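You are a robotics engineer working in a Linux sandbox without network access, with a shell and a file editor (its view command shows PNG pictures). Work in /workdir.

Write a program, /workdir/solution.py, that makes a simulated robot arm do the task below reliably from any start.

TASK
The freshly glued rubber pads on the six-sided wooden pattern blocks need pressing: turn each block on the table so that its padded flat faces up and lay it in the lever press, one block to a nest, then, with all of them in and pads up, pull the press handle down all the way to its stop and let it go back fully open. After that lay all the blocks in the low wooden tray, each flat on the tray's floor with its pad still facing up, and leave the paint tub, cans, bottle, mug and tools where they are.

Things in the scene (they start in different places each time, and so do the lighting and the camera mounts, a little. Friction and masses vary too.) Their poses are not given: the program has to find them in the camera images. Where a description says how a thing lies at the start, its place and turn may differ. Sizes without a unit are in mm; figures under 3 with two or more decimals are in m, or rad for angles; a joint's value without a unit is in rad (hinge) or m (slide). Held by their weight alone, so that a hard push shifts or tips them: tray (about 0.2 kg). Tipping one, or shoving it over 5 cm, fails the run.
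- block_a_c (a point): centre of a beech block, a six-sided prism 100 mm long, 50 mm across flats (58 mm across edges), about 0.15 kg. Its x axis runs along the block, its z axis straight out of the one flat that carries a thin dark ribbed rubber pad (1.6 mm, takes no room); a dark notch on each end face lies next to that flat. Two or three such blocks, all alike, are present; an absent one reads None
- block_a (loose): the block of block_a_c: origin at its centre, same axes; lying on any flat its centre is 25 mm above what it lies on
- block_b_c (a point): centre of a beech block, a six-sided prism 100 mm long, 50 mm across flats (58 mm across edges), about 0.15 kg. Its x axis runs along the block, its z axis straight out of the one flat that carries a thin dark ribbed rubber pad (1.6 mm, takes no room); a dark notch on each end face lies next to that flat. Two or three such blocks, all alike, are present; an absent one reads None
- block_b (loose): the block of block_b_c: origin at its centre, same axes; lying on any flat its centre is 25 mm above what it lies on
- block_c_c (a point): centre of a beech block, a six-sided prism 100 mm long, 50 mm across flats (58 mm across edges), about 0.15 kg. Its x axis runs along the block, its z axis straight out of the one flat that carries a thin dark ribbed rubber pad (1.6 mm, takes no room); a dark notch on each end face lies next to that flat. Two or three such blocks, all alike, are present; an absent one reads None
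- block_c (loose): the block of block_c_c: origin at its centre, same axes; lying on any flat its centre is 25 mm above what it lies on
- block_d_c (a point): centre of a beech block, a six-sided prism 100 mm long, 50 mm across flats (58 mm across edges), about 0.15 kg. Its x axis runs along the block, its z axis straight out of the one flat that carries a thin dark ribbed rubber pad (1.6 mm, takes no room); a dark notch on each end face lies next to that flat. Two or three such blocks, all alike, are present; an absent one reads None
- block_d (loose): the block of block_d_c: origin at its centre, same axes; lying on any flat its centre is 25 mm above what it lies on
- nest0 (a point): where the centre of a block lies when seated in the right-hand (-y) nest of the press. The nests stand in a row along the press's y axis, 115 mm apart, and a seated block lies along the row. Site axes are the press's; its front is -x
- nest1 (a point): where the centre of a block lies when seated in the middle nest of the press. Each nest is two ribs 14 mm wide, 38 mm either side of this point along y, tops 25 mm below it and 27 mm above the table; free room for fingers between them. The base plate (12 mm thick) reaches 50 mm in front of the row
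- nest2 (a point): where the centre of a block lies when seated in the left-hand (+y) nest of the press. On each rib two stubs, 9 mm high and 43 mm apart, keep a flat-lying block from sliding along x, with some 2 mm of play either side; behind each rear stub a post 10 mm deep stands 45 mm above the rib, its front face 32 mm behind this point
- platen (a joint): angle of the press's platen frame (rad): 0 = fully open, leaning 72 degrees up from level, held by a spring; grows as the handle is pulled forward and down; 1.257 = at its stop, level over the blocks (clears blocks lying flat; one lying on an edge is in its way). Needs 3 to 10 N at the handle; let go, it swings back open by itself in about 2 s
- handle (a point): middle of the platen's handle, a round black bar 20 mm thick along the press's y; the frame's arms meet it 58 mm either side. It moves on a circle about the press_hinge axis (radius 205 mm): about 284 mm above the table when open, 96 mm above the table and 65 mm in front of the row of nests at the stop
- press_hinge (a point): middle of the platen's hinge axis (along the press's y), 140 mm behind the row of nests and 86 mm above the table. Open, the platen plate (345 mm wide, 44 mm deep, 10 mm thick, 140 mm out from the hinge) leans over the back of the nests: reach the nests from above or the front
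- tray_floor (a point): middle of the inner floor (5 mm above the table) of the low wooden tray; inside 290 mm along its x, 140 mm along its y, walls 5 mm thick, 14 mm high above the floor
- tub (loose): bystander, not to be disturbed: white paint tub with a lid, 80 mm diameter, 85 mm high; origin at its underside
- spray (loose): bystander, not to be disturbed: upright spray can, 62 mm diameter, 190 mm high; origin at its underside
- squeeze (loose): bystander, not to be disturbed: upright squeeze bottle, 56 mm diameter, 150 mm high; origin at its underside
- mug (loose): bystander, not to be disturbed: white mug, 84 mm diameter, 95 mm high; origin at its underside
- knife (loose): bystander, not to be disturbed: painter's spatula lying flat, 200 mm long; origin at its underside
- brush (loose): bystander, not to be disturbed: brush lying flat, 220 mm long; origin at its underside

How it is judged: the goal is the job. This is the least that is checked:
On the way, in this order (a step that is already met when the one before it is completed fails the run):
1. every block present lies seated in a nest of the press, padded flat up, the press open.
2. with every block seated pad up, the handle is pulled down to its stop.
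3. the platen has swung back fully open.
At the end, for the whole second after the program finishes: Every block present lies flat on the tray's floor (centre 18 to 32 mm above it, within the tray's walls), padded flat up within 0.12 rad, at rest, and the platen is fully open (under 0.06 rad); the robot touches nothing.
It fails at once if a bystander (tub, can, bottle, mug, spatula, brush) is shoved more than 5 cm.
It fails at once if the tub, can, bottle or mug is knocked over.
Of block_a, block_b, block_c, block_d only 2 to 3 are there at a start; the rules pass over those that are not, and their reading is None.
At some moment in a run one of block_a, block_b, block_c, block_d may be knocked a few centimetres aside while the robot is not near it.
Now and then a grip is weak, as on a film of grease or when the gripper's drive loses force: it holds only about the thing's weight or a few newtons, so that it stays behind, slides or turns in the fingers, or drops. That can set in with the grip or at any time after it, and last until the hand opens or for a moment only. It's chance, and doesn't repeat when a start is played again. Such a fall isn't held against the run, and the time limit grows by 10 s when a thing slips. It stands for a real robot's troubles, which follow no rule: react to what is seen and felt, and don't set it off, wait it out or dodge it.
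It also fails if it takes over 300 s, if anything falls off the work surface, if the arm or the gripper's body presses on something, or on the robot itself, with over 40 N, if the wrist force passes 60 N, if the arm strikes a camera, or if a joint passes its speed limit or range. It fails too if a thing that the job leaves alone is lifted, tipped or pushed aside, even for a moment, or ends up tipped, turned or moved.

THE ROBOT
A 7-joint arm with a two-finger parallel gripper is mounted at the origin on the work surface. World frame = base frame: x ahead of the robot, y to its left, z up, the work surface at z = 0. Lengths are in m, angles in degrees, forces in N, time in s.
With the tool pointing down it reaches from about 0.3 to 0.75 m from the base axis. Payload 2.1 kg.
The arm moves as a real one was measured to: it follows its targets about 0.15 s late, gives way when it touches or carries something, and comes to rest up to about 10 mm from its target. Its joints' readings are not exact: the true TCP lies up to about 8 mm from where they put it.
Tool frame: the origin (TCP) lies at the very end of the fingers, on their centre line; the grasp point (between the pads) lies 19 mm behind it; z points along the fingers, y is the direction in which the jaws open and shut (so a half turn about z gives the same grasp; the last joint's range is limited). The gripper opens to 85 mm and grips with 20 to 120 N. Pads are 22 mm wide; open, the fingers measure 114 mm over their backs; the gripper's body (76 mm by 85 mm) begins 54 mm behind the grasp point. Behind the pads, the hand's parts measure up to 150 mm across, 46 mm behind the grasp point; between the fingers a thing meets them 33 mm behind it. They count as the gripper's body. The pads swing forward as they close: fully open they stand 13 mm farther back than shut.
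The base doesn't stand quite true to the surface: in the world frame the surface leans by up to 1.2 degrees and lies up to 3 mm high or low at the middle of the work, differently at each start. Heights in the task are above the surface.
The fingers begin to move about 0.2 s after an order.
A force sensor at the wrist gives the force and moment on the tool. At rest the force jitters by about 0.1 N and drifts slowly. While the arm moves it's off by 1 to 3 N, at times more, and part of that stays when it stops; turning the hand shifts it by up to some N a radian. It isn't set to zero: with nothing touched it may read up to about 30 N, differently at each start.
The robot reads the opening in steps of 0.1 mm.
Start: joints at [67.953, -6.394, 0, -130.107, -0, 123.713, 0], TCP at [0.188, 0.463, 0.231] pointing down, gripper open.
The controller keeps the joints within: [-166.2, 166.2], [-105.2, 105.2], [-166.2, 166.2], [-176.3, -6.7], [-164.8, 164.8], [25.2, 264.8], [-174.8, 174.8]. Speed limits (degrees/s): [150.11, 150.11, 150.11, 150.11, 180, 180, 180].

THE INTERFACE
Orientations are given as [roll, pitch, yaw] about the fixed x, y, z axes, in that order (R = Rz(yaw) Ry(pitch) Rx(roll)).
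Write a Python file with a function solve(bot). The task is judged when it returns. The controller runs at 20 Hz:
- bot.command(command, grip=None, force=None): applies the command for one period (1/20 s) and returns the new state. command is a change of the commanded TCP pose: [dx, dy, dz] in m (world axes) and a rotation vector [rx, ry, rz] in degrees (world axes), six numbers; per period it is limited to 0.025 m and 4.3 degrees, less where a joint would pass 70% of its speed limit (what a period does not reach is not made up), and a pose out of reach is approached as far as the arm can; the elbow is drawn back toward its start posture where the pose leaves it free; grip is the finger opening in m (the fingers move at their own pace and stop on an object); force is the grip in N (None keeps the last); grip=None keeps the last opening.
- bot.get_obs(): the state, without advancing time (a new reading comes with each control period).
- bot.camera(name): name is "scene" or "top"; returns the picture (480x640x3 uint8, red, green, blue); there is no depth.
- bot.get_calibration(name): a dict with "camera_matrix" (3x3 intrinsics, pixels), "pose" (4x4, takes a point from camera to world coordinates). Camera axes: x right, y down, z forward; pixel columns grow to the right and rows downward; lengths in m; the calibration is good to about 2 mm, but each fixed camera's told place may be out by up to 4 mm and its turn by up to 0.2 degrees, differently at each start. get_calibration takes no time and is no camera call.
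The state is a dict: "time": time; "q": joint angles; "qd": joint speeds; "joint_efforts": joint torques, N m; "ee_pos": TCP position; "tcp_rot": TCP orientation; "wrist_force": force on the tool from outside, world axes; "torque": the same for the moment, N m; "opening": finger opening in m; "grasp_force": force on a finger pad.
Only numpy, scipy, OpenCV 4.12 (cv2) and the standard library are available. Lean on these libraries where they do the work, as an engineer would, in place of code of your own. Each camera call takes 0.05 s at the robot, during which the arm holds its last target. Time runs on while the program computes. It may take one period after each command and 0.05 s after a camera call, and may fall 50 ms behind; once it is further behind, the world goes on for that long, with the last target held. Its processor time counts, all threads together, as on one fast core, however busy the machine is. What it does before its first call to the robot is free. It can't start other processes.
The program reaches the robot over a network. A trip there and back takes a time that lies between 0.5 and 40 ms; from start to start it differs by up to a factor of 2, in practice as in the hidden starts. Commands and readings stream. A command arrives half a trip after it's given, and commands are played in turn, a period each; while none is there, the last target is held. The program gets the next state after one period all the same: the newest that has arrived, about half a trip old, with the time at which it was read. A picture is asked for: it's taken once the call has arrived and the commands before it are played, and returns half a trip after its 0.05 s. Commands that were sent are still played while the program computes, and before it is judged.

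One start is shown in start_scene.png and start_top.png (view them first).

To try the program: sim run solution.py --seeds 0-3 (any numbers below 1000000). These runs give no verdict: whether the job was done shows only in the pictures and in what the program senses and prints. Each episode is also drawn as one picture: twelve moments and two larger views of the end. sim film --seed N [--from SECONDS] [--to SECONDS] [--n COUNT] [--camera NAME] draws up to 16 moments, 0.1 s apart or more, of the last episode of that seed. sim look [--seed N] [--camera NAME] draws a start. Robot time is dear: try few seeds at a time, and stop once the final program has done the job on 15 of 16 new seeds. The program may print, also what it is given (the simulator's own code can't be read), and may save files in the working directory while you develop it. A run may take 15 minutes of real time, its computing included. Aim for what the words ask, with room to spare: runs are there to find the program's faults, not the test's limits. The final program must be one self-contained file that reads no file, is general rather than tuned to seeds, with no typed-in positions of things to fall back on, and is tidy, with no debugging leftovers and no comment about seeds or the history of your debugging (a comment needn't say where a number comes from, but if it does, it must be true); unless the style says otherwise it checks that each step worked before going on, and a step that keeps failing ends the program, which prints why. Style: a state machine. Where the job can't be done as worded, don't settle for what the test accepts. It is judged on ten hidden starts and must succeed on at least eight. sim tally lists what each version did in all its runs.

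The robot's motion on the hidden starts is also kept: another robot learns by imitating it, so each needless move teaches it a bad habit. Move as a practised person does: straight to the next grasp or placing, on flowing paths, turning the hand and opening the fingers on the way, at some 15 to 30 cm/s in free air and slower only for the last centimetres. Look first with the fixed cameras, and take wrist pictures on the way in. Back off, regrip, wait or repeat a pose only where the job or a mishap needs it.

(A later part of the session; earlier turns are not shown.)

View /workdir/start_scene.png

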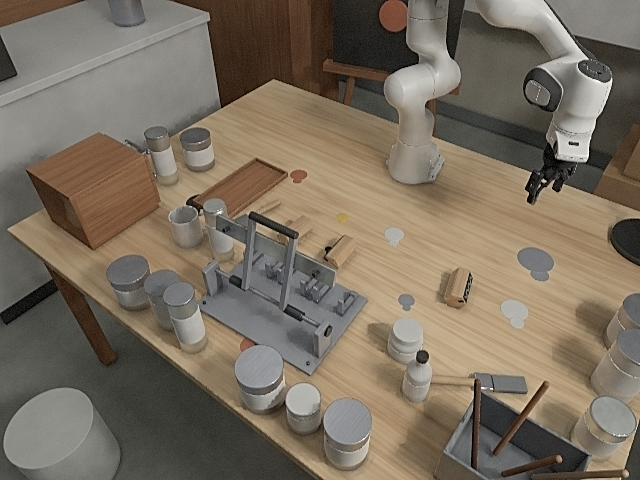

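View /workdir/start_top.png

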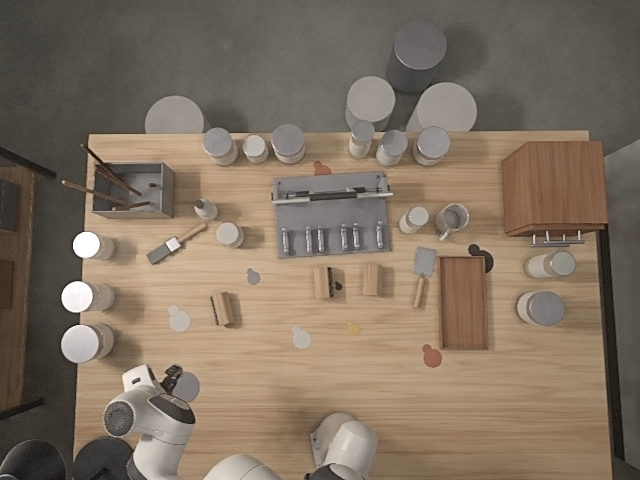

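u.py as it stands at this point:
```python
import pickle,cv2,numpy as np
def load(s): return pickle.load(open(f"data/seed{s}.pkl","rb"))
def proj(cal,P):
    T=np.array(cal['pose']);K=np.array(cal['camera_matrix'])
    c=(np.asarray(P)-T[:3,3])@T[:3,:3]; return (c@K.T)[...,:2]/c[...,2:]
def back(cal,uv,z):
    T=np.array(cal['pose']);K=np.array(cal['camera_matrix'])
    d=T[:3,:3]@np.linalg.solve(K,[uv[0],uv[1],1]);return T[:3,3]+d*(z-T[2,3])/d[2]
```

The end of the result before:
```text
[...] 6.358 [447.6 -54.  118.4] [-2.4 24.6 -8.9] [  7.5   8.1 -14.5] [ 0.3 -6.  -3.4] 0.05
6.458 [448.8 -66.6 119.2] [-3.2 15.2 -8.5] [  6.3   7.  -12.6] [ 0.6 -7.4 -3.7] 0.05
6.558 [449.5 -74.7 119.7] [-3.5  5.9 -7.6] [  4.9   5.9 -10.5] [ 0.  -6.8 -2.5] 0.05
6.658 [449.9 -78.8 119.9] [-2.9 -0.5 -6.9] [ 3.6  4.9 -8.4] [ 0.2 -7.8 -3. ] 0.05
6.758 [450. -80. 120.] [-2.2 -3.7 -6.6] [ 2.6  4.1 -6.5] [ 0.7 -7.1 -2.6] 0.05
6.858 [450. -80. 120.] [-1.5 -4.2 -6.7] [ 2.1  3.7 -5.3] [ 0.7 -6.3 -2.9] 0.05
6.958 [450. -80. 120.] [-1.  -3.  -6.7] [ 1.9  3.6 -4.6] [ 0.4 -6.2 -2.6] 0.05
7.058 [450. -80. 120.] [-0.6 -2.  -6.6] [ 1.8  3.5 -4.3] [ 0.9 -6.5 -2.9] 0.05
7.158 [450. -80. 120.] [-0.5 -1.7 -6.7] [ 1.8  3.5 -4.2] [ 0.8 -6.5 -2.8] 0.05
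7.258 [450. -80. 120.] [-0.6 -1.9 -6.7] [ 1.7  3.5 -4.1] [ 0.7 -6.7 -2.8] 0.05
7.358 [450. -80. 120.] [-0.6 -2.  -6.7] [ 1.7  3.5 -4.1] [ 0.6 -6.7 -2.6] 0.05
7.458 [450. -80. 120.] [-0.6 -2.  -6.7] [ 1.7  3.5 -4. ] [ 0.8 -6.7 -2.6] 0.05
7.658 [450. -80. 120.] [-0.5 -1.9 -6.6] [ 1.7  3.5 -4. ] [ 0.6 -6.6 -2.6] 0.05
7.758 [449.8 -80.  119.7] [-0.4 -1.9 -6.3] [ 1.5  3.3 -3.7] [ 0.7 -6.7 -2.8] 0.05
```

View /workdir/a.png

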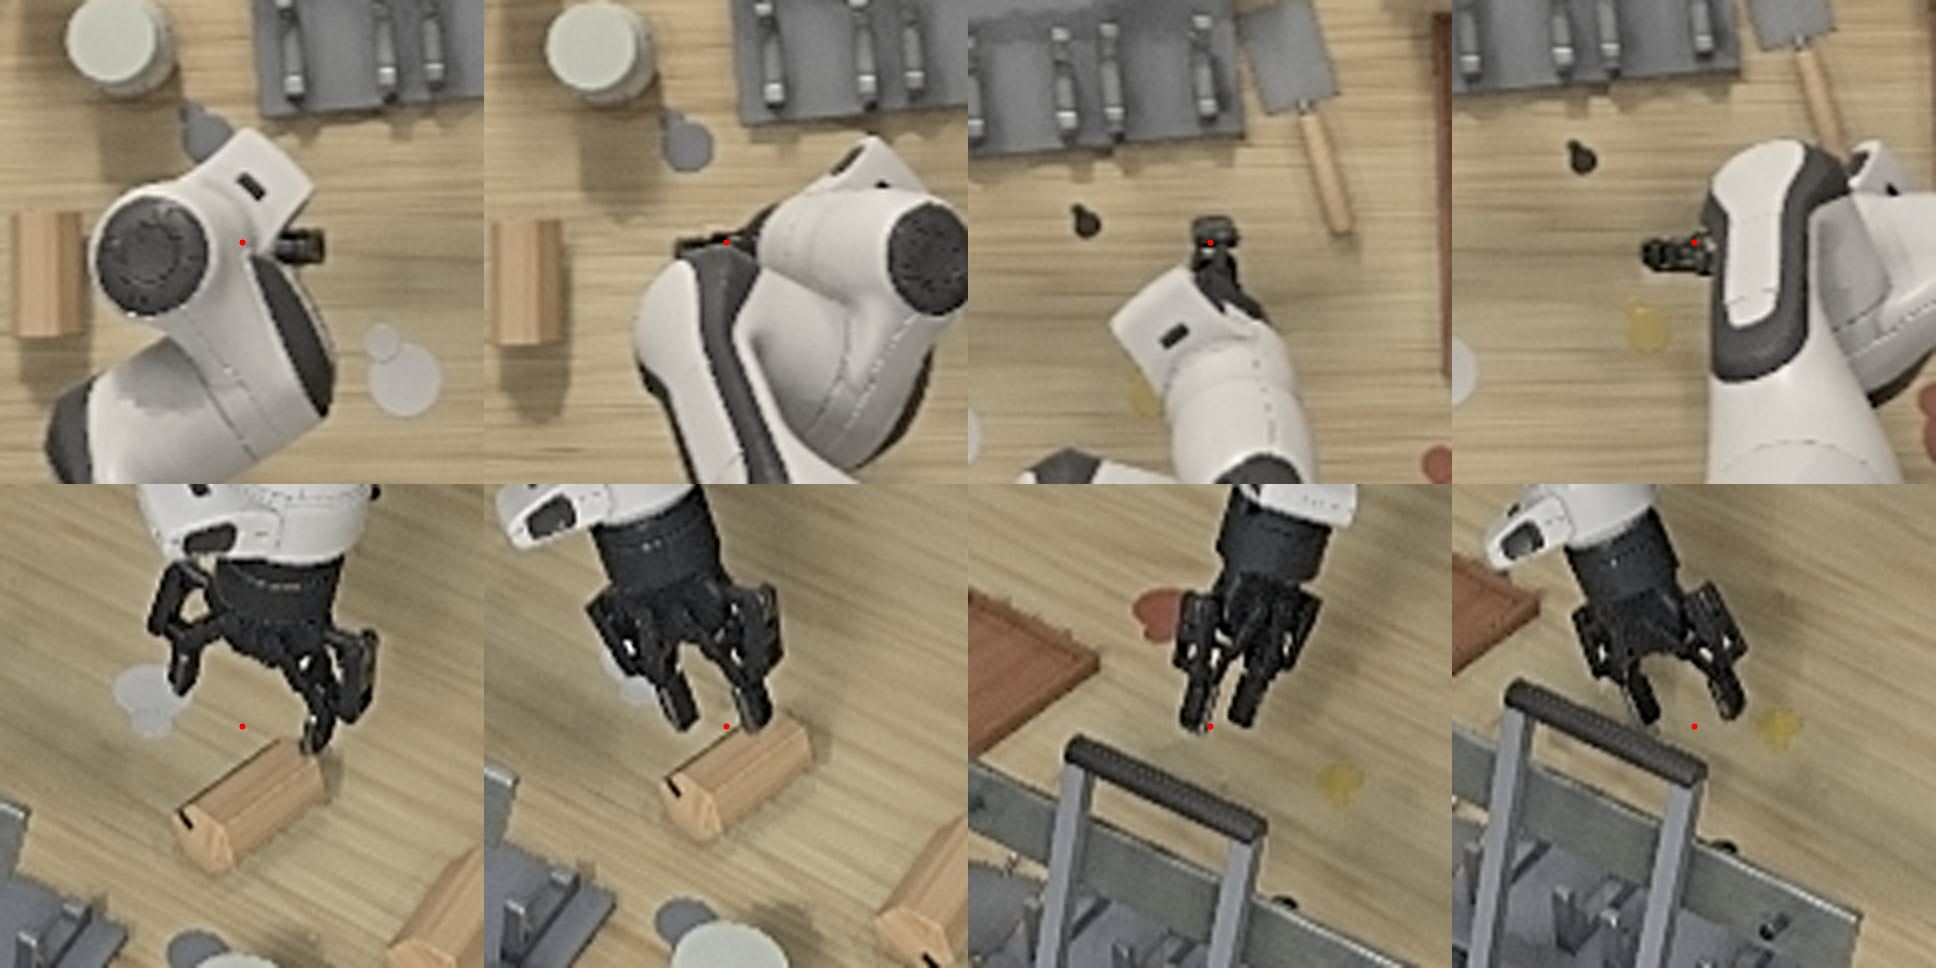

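```bash
cd /workdir; mkdir -p src; cat > src/a_head.py <<'E'
"""Turn hexagonal blocks pad-up, press them in the lever press and lay them in the tray.

A block lying on a flat offers the jaws two parallel flats only when the hand leans 30 degrees, so
it is rolled a sixth of a turn by gripping it at one lean and putting it down at the opposite one.
The last such roll is made on the way to the nest.

Positions are in the table frame (the surface is z = 0), in metres and radians.
"""
from dataclasses import dataclass, field
from itertools import product

import cv2
import numpy as np
from scipy import ndimage
from scipy.optimize import least_squares
from scipy.spatial.transform import Rotation

cv2.setNumThreads(1)

UP = np.array([0.0, 0.0, 1.0])
SIXTH = np.pi / 3
PERIOD = 0.05

HALF_LENGTH, APOTHEM, CORNER = 0.050, 0.025, 0.0289
NEST_PITCH, NEST_HEIGHT = 0.115, 0.052
HINGE = np.array([0.140, 0.0, 0.086])
HANDLE_RADIUS = 0.205
HANDLE_SHUT = np.arcsin(0.010 / HANDLE_RADIUS)
HANDLE_OPEN = HANDLE_SHUT + 1.257
TRAY_HALF = np.array([0.145, 0.070])
TRAY_FLOOR, TRAY_RIM = 0.005, 0.019


class Failure(Exception):
    """The job cannot go on; the message says why."""


# ---------------------------------------------------------------- geometry
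# A pose is [x, y, z, roll, pitch, yaw].

def pose_at(position, yaw=0.0, roll=0.0, pitch=0.0):
    return np.r_[position, roll, pitch, yaw]


def axes_of(pose):
    return Rotation.from_euler("xyz", pose[..., 3:]).as_matrix()


def to_world(pose, points):
    return np.asarray(points) @ axes_of(pose).T + pose[:3]


def to_local(pose, points):
    return (np.asarray(points) - pose[:3]) @ axes_of(pose)


def wrap(angle, period=2 * np.pi):
    return (angle + period / 2) % period - period / 2


def grid(*values):
    return np.stack(np.meshgrid(*values, indexing="ij"), -1).reshape(-1, len(values))


def span(reach, step):
    count = round(reach / step)
    return np.arange(-count, count + 1) * step


class Box:
    """A solid box, given by its centre and half sizes in the frame of a pose."""

    def __init__(self, pose, centre, half):
        self.axes, self.centre, self.half = axes_of(pose), to_world(pose, centre), np.array(half)

    def distance(self, points):
        beyond = np.abs((points - self.centre) @ self.axes) - self.half
        return np.linalg.norm(np.maximum(beyond, 0), axis=-1) + np.minimum(beyond.max(-1), 0)

    def corners(self):
        return (grid([-1, 1], [-1, 1], [-1, 1]) * self.half) @ self.axes.T + self.centre


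class Can:
    """A solid cylinder standing on the table."""

    def __init__(self, place, radius, height):
        self.centre, self.half = np.r_[place, height / 2], np.array([radius, height / 2])

    def distance(self, points):
        offset = points - self.centre
        beyond = np.stack([np.hypot(offset[..., 0], offset[..., 1]), np.abs(offset[..., 2])], -1) - self.half
        return np.linalg.norm(np.maximum(beyond, 0), axis=-1) + np.minimum(beyond.max(-1), 0)

    def corners(self):
        angle, level = grid(np.arange(12) * np.pi / 6, [-1, 1]).T
        return np.c_[np.cos(angle), np.sin(angle), level] * self.half[[0, 0, 1]] + self.centre


# ---------------------------------------------------------------- cameras

MAP_ORIGIN, MAP_CELL, MAP_SHAPE = np.array([0.15, -0.63]), 0.003, (250, 420)


def cell_to_place(cells):
    """Table coordinates of (row, column) cells of the plan view."""
    return MAP_ORIGIN + np.asarray(cells) * MAP_CELL


class Camera:
    def __init__(self, matrix, axes, position):
        self.matrix, self.axes, self.position = matrix, axes, position

    def project(self, points):
        rays = (points - self.position) @ (self.axes @ self.matrix.T)
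        return rays[..., :2] / rays[..., 2:]

    def on_table(self, pixels):
        rays = np.c_[pixels, np.ones(len(pixels))] @ np.linalg.inv(self.matrix).T @ self.axes.T
        return (self.position - rays * self.position[2] / rays[:, 2:])[:, :2]

    def plan_view(self, image, height=0.0):
        """The image resampled on a level plane; rows run along x, columns along y."""
        plane = np.c_[[0, MAP_CELL, 0], [MAP_CELL, 0, 0], np.r_[MAP_ORIGIN, height] - self.position]
        return cv2.warpPerspective(image, self.matrix @ self.axes.T @ plane, MAP_SHAPE[::-1],
                                   flags=cv2.INTER_LINEAR | cv2.WARP_INVERSE_MAP, borderMode=cv2.BORDER_REPLICATE)


def register(cameras, images):
    """Match marks on the table between the two views to find its lean and the cameras' errors.

    Returns the cameras in the table frame and the table's pose in the robot's frame.
    """
    plans = []
    for camera, image in zip(cameras, images):
        plan = np.log(camera.plan_view(cv2.cvtColor(image, cv2.COLOR_RGB2GRAY)).astype(np.float32) + 20)
        detail = cv2.GaussianBlur(plan, (0, 0), 1.0) - cv2.GaussianBlur(plan, (0, 0), 5.0)
        plans.append((128 + 127 * np.tanh(detail * 8)).astype(np.uint8))
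    first = cv2.goodFeaturesToTrack(plans[0], 500, 0.001, 8, blockSize=7)
    second, tracked, _ = cv2.calcOpticalFlowPyrLK(*plans, first, None, winSize=(19, 19), maxLevel=1)
    first, second = first[tracked[:, 0] > 0, 0], second[tracked[:, 0] > 0, 0]
    likeness = np.array([cv2.matchTemplate(*(cv2.getRectSubPix(plan, (19, 19), tuple(map(float, mark)))
                                             for plan, mark in zip(plans, pair)), cv2.TM_CCOEFF_NORMED)[0, 0]
                         for pair in zip(first, second)])
    good = (likeness > 0.85) & (np.linalg.norm(first - second, axis=1) < 10)
    pixels = [camera.project(np.c_[cell_to_place(marks[good, ::-1]), np.zeros(good.sum())])
              for camera, marks in zip(cameras, (first, second))]
    middle = np.r_[cell_to_place(np.array(MAP_SHAPE) / 2), 0]
    spread = np.r_[0.002, 0.012, 0.012, np.tile([0.002] * 3 + [0.0017] * 3, 2)]

    def adjusted(errors):
        errors = errors * spread
        table = pose_at(np.zeros(3), roll=errors[1], pitch=errors[2])
        table[:3] = middle + errors[0] * UP - to_world(table, middle)
        return [Camera(camera.matrix, axes_of(table).T @ axes_of(error) @ camera.axes,
                       to_local(table, camera.position + error[:3]))
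                for camera, error in zip(cameras, errors[3:].reshape(2, 6))], table

    def misfit(errors):
        one, other = (camera.on_table(marks) for camera, marks in zip(adjusted(errors)[0], pixels))
        return np.r_[np.arcsinh((one - other).ravel() / 0.0008), errors]

    fit = least_squares(misfit, np.zeros(len(spread)), max_nfev=25, ftol=1e-4)
    register.dbg=(plans,first[good],second[good],fit) #DBG
    return adjusted(fit.x)

E
cat > r.py <<'E'
from u import *
import time
exec(open('src/a_head.py').read())
out=[]
for s in range(24):
    d=load(s); cams=[Camera(d[n+'_cal']['camera_matrix'],d[n+'_cal']['pose'][:3,:3],d[n+'_cal']['pose'][:3,3]) for n in('top','scene')]
    t=time.time();c,tb=register(cams,[d['top'][0],d['scene'][0]]);t=time.time()-t
    pl,a,b,fit=register.dbg; r=np.sinh(fit.fun[:-15]).reshape(-1,2)*.8
    c2,tb2=register(cams,[d['top'][1],d['scene'][1]])
    print(s,len(a),round(t,3),np.median(abs(r),0).round(2),np.degrees(tb[3:5]).round(2),np.degrees(tb2[3:5]).round(2),fit.x.round(1))
    if s<4:
        im=cv2.resize(c[0].plan_view(d['top'][0])//2+c[1].plan_view(d['scene'][0])//2,None,fx=2,fy=2)[...,::-1].copy()
        for p,q in zip(a,r): cv2.circle(im,tuple((p*2).astype(int)),2,(0,0,255),-1);cv2.line(im,tuple((p*2).astype(int)),tuple((p*2+q[::-1]*10).astype(int)),(255,0,0))
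        out.append(im)
cv2.imwrite('a.png',np.vstack([np.hstack(out[:2]),np.hstack(out[2:])]))
E
OMP_NUM_THREADS=1 python3 r.py
```

View /workdir/a.png

```text
0 127 0.108 [0.46 1.11] [0.84 0.09] [0.8  0.09] [ 1.1  1.2  0.1 -0.9  0.  -0.1 -0.1  0.9 -0.1  0.9 -0.  -1.   0.5 -1.2
  0.6]
1 127 0.09 [0.46 1.05] [0.08 0.93] [0.09 0.89] [ 0.1  0.1  1.4  0.4 -0.7 -0.7 -0.9 -0.7 -0.5 -0.4  0.7  0.5  0.3  0.7
 -0.2]
2 114 0.094 [0.52 1.38] [ 0.86 -0.2 ] [ 0.86 -0.21] [ 0.5  1.3 -0.3 -1.   0.3 -1.3  0.7  0.5  0.3  1.  -0.3  0.8 -1.1  0.6
  0.4]
3 124 0.101 [0.4  1.52] [ 0.19 -1.06] [ 0.26 -1.09] [ 0.8  0.3 -1.5 -0.9  0.7 -0.3  0.7 -1.5  1.3  1.  -0.7 -0.5 -0.2  1.9
 -0.3]
4 107 0.093 [0.32 1.71] [-0.12  0.7 ] [-0.14  0.64] [ 0.8 -0.2  1.  -0.4  0.6  0.8  0.6 -0.6  2.   0.3 -0.6 -1.5  0.5 -0.4
 -1.4]
5 126 0.087 [0.46 1.06] [0.97 0.18] [0.91 0.13] [ 0.5  1.4  0.3 -0.2  0.5  0.3 -0.2 -0.9  1.8  0.2 -0.5 -0.7  0.6  0.4
 -1.3]
6 104 0.09 [0.57 1.55] [0.02 0.85] [0.01 0.73] [ 0.7  0.   1.2 -0.5  0.1  0.   0.6 -1.2  0.7  0.4 -0.1 -0.7 -0.2  0.7
 -0.5]
7 135 0.101 [0.33 1.78] [ 0.85 -0.33] [ 0.81 -0.32] [ 0.6  1.2 -0.5 -0.4  0.7  0.2  0.3 -0.4 -0.2  0.4 -0.7 -0.8  0.2  0.1
  0.9]
8 109 0.128 [0.41 1.85] [-0.2   0.16] [-0.29  0.25] [ 0.4 -0.3  0.2 -0.3  1.   0.3 -0.3 -1.4  1.1  0.3 -1.  -0.7  1.2  1.1
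 -0. ]
9 119 0.099 [0.58 1.57] [-0.26  0.77] [-0.2   0.77] [ 1.1 -0.4  1.1 -1.7  0.6 -0.8  0.5 -0.3  1.3  1.7 -0.6 -0.3  0.   0.8
  0.1]
10 134 0.098 [0.45 1.9 ] [0.42 0.69] [0.4  0.68] [ 0.4  0.6  1.  -0.4  0.7 -0.1  0.4 -0.6  1.2  0.4 -0.7 -0.3  0.   0.5
 -0.6]
11 136 0.087 [0.37 1.38] [-0.52 -0.16] [-0.52 -0.19] [ 0.5 -0.7 -0.2 -0.1 -0.2 -0.3  0.4 -1.2  0.4  0.1  0.2 -0.3 -0.2  1.1
 -0.6]
12 118 0.085 [0.48 1.24] [-0.54 -0.83] [-0.51 -0.88] [-0.2 -0.8 -1.2 -0.2  0.8 -0.7 -1.4  0.1  0.8  0.2 -0.8  0.9  1.4  0.8
 -0.1]
13 130 0.093 [0.53 1.4 ] [0.52 0.5 ] [0.61 0.48] [ 0.7  0.8  0.7 -0.9  0.2 -0.6 -0.6 -0.1 -0.6  0.9 -0.2 -0.1  0.6  0.4
  1.2]
14 113 0.101 [0.57 1.48] [-0.12 -0.39] [-0.13 -0.42] [ 0.3 -0.2 -0.6 -0.2  0.1 -0.5  0.  -1.  -0.5  0.2 -0.1  0.2 -0.   1.3
  0.7]
15 131 0.101 [0.5 1.4] [ 1.03 -0.2 ] [ 1.05 -0.19] [-0.   1.5 -0.3  0.3 -0.2 -0.8 -0.1 -0.3 -1.2 -0.3  0.2  0.9 -0.6  0.9
  0.9]
16 114 0.093 [0.61 0.98] [-0.41  0.2 ] [-0.4   0.21] [-0.4 -0.6  0.3 -0.1  1.1 -0.6  0.6  0.3  0.5  0.1 -1.1  0.9 -0.5  0.4
  0.3]
17 124 0.091 [0.58 1.82] [ 0.8  -0.06] [ 0.85 -0.07] [ 0.4  1.2 -0.1  0.   0.  -0.2 -0.8 -2.   1.1 -0.  -0.  -0.2  0.8  1.9
 -0.8]
18 120 0.091 [0.71 1.15] [ 0.35 -0.98] [ 0.33 -1.01] [ 0.1  0.5 -1.4 -0.3  1.  -0.2 -0.6 -0.7 -0.4  0.3 -1.   0.2  0.9  1.2
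  1.3]
19 146 0.086 [0.46 1.38] [ 0.54 -0.53] [ 0.54 -0.53] [ 0.9  0.8 -0.8 -0.8  0.7  0.1 -0.4 -0.6  0.4  0.9 -0.6 -1.   1.1  0.4
  0.4]
20 139 0.086 [0.41 1.58] [-0.72 -0.6 ] [-0.71 -0.53] [ 0.8 -1.1 -0.9 -0.8  0.2 -0.6  0.1 -0.9 -0.3  0.8 -0.2 -0.1  0.2  1.4
  0.8]
21 141 0.091 [0.58 1.34] [-0.44  0.9 ] [-0.41  0.98] [ 1.6 -0.6  1.3 -1.2 -1.  -0.8  0.1 -0.1  0.   1.2  1.  -0.8  0.  -0.1
 -0.3]
22 117 0.093 [0.45 1.43] [-0.34  0.59] [-0.38  0.62] [ 0.  -0.5  0.9 -1.   1.7 -0.6 -0.4  0.4  1.7  1.  -1.7  0.6  0.9  0.4
  0.1]
23 122 0.092 [0.41 1.52] [-0.72 -0.45] [-0.73 -0.47] [ 0.8 -1.  -0.7 -1.1  0.7 -0.2  1.1  0.1  1.5  1.1 -0.7 -0.6 -0.2  0.1
 -0.5]
```

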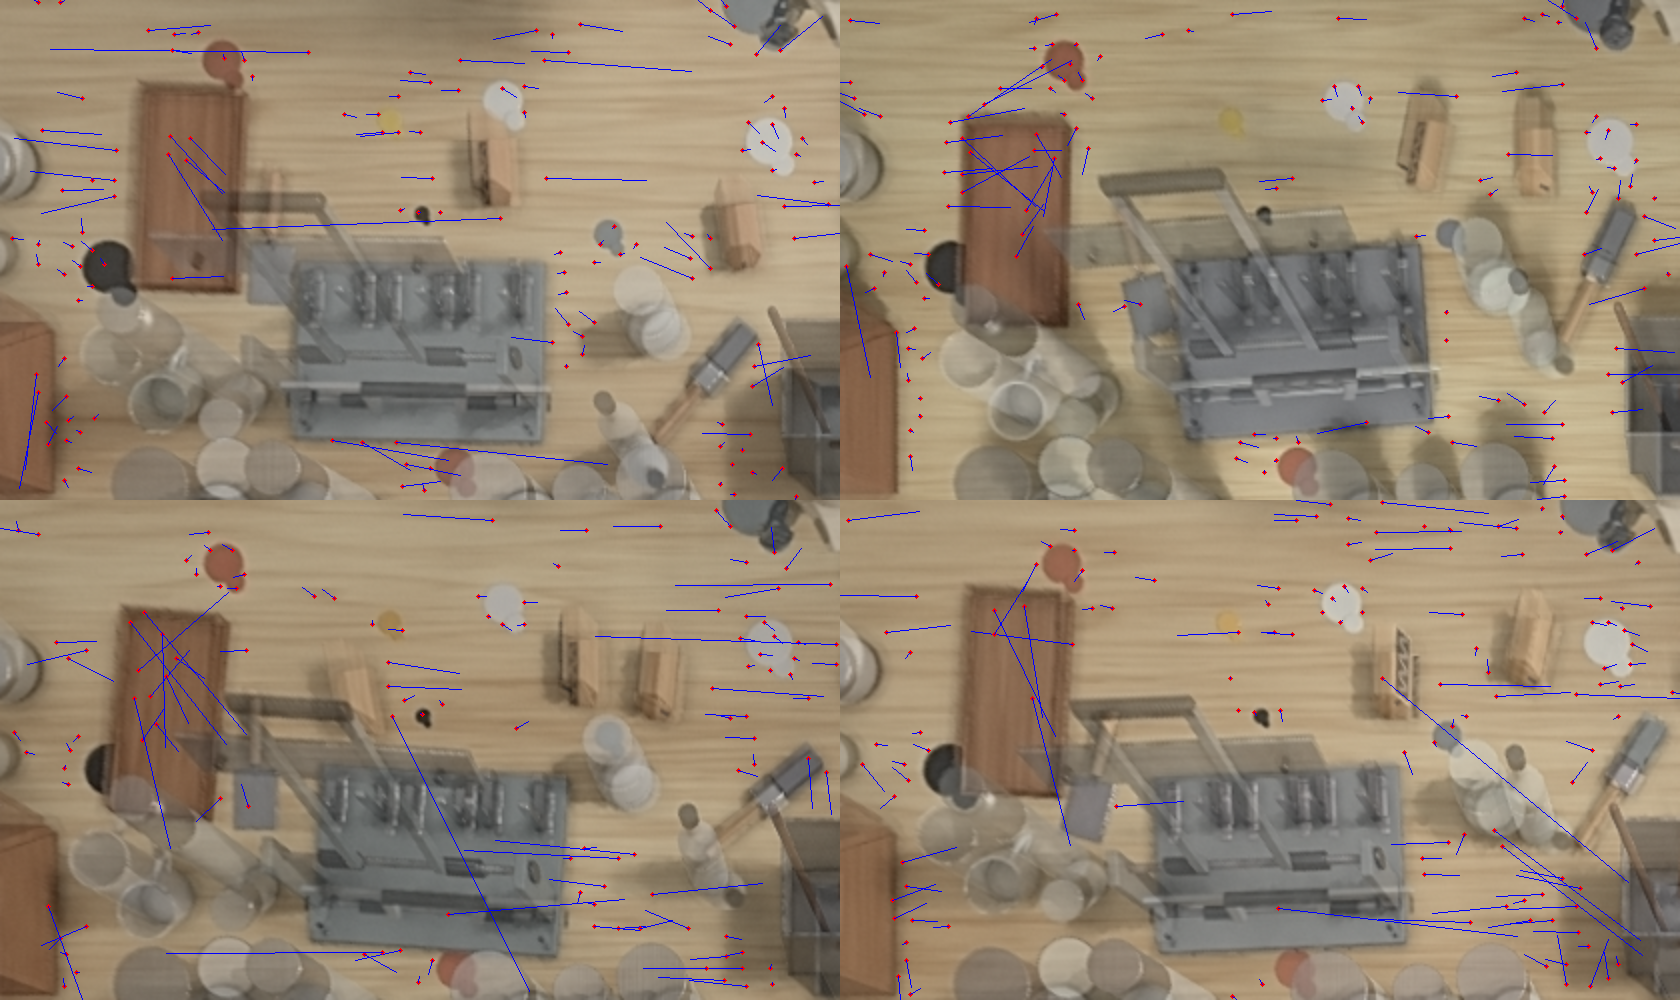

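```bash
cd /workdir; python3 - <<'E'
s=open('src/a_head.py').read()
a=s.index('    likeness = np.array'); b=s.index('    pixels = [camera')
s=s[:a]+'''    patches = [[cv2.getRectSubPix(plan, (19, 19), tuple(map(float, mark))) for plan, mark in zip(plans, pair)]
               for pair in zip(first, second)]
    likeness = np.array([cv2.matchTemplate(*pair, cv2.TM_CCOEFF_NORMED)[0, 0] for pair in patches])
    good = (likeness > 0.85) & (np.linalg.norm(first - second, axis=1) < 10)
    if good.sum() < 20:
        raise Failure("the two cameras share too few marks on the table")
    # Wood grain fixes a match only across the grain, so each match is weighted by direction.
    slopes = np.array([np.gradient(pair[0].astype(float)) for pair in patches])[good].reshape(-1, 2, 19 * 19)
    strength, directions = np.linalg.eigh(slopes @ slopes.transpose(0, 2, 1) / 19 ** 2)
    weights = directions * (strength / (strength + 100))[:, None] / 0.0006
'''+s[b:]
s=s.replace("np.arcsinh((one - other).ravel() / 0.0008)",'np.arcsinh(np.einsum("ni,nij->nj", one - other, weights).ravel())')
s=s.replace("register.dbg=(plans,first[good],second[good],fit)","register.dbg=(plans,first[good],second[good],fit);register.more=(pixels,adjusted,weights)")
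open('src/a_head.py','w').write(s)
E
cat > r2.py <<'E'
from u import *
exec(open('src/a_head.py').read())
X=[]
for s in range(60):
    d=load(s); cams=[Camera(d[n+'_cal']['camera_matrix'],d[n+'_cal']['pose'][:3,:3],d[n+'_cal']['pose'][:3,3]) for n in('top','scene')]
    c,tb=register(cams,[d['top'][0],d['scene'][0]]); px,adj,w=register.more; x0=register.dbg[3].x
    def mis(e):
        o=[]
        for cam,m,k,f in zip(adj(e[:15])[0],px,e[15:17],e[17:19]):
            n=(m-cam.matrix[:2,2])/cam.matrix[0,0]; n=n*(1+.005*f+.03*k*(n**2).sum(1,keepdims=True)); o.append(cam.on_table(n*cam.matrix[0,0]+cam.matrix[:2,2]))
        return np.r_[np.arcsinh(np.einsum("ni,nij->nj",o[0]-o[1],w).ravel()),e]
    f=least_squares(mis,np.r_[x0,0,0,0,0]); X.append(np.r_[x0,f.x,register.dbg[3].cost,f.cost])
X=np.array(X);np.set_printoptions(suppress=True,linewidth=200);print(X.mean(0).round(2));print(X.std(0).round(2))
# straightness of the table's far edge in top
for s in range(6):
    im=load(s)['top'][0].astype(float); g=im[...,0]-im[...,2]; P=[]
    for v in range(140,470,4):
        for side,(a,b) in enumerate(((55,110),(570,635))):
            r=np.gradient(g[v-1:v+2,a:b].mean(0))*(1-2*side);i=r.argmax()
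            if r[i]>6 and 2<i<len(r)-3: P.append((side,v,a+(r[i-2:i+3]*np.arange(i-2,i+3)).sum()/r[i-2:i+3].sum()))
    P=np.array(P)
    for side in (0,1):
        Q=P[P[:,0]==side];t=(Q[:,1]-246)/474
        f=least_squares(lambda c:np.polyval(c,t)-Q[:,2],[0,0,np.median(Q[:,2])],loss='cauchy',f_scale=.5);print(s,side,f.x.round(2),np.median(abs(f.fun)).round(2),'k',(f.x[0]/(f.x[2]-314)).round(3))
E
OMP_NUM_THREADS=1 python3 r2.py
```

```text
[  0.33   0.    -0.01  -0.34   0.44  -0.01  -0.04  -0.45   0.3    0.34  -0.44  -0.32   0.41   0.38   0.18   0.31  -0.01   0.01  -0.37   0.43  -0.12  -0.1   -0.36   0.33   0.37  -0.43  -0.19   0.4
   0.41   0.15   0.1   -0.12  -0.04   0.02 167.59 165.55]
[ 0.4   0.86  0.83  0.48  0.54  0.53  0.61  0.63  0.81  0.48  0.54  0.6   0.56  0.58  0.75  0.31  0.86  0.83  0.38  0.41  0.11  0.58  0.54  0.81  0.38  0.41  0.32  0.53  0.56  0.75  0.28  0.37  0.46
  0.48 35.04 34.98]
0 0 [ -0.36 -26.73  70.24] 0.24 k 0.001
0 1 [ 56.44  -0.08 590.1 ] 0.96 k 0.204
1 0 [  2.08 -20.67  76.64] 0.13 k -0.009
1 1 [ 54.49  12.45 587.45] 0.91 k 0.199
2 0 [  2.86 -35.7   71.5 ] 0.16 k -0.012
2 1 [ 56.94 -10.18 582.68] 0.87 k 0.212
3 0 [ -0.06 -33.21  84.83] 0.16 k 0.0
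3 1 [  0.64  15.58 593.39] 0.22 k 0.002
4 0 [  1.81 -38.    83.88] 0.18 k -0.008
4 1 [ 59.05  -8.33 594.21] 0.92 k 0.211
5 0 [  0.2  -21.77  72.18] 0.16 k -0.001
5 1 [ 52.99   2.44 586.78] 0.51 k 0.194
```

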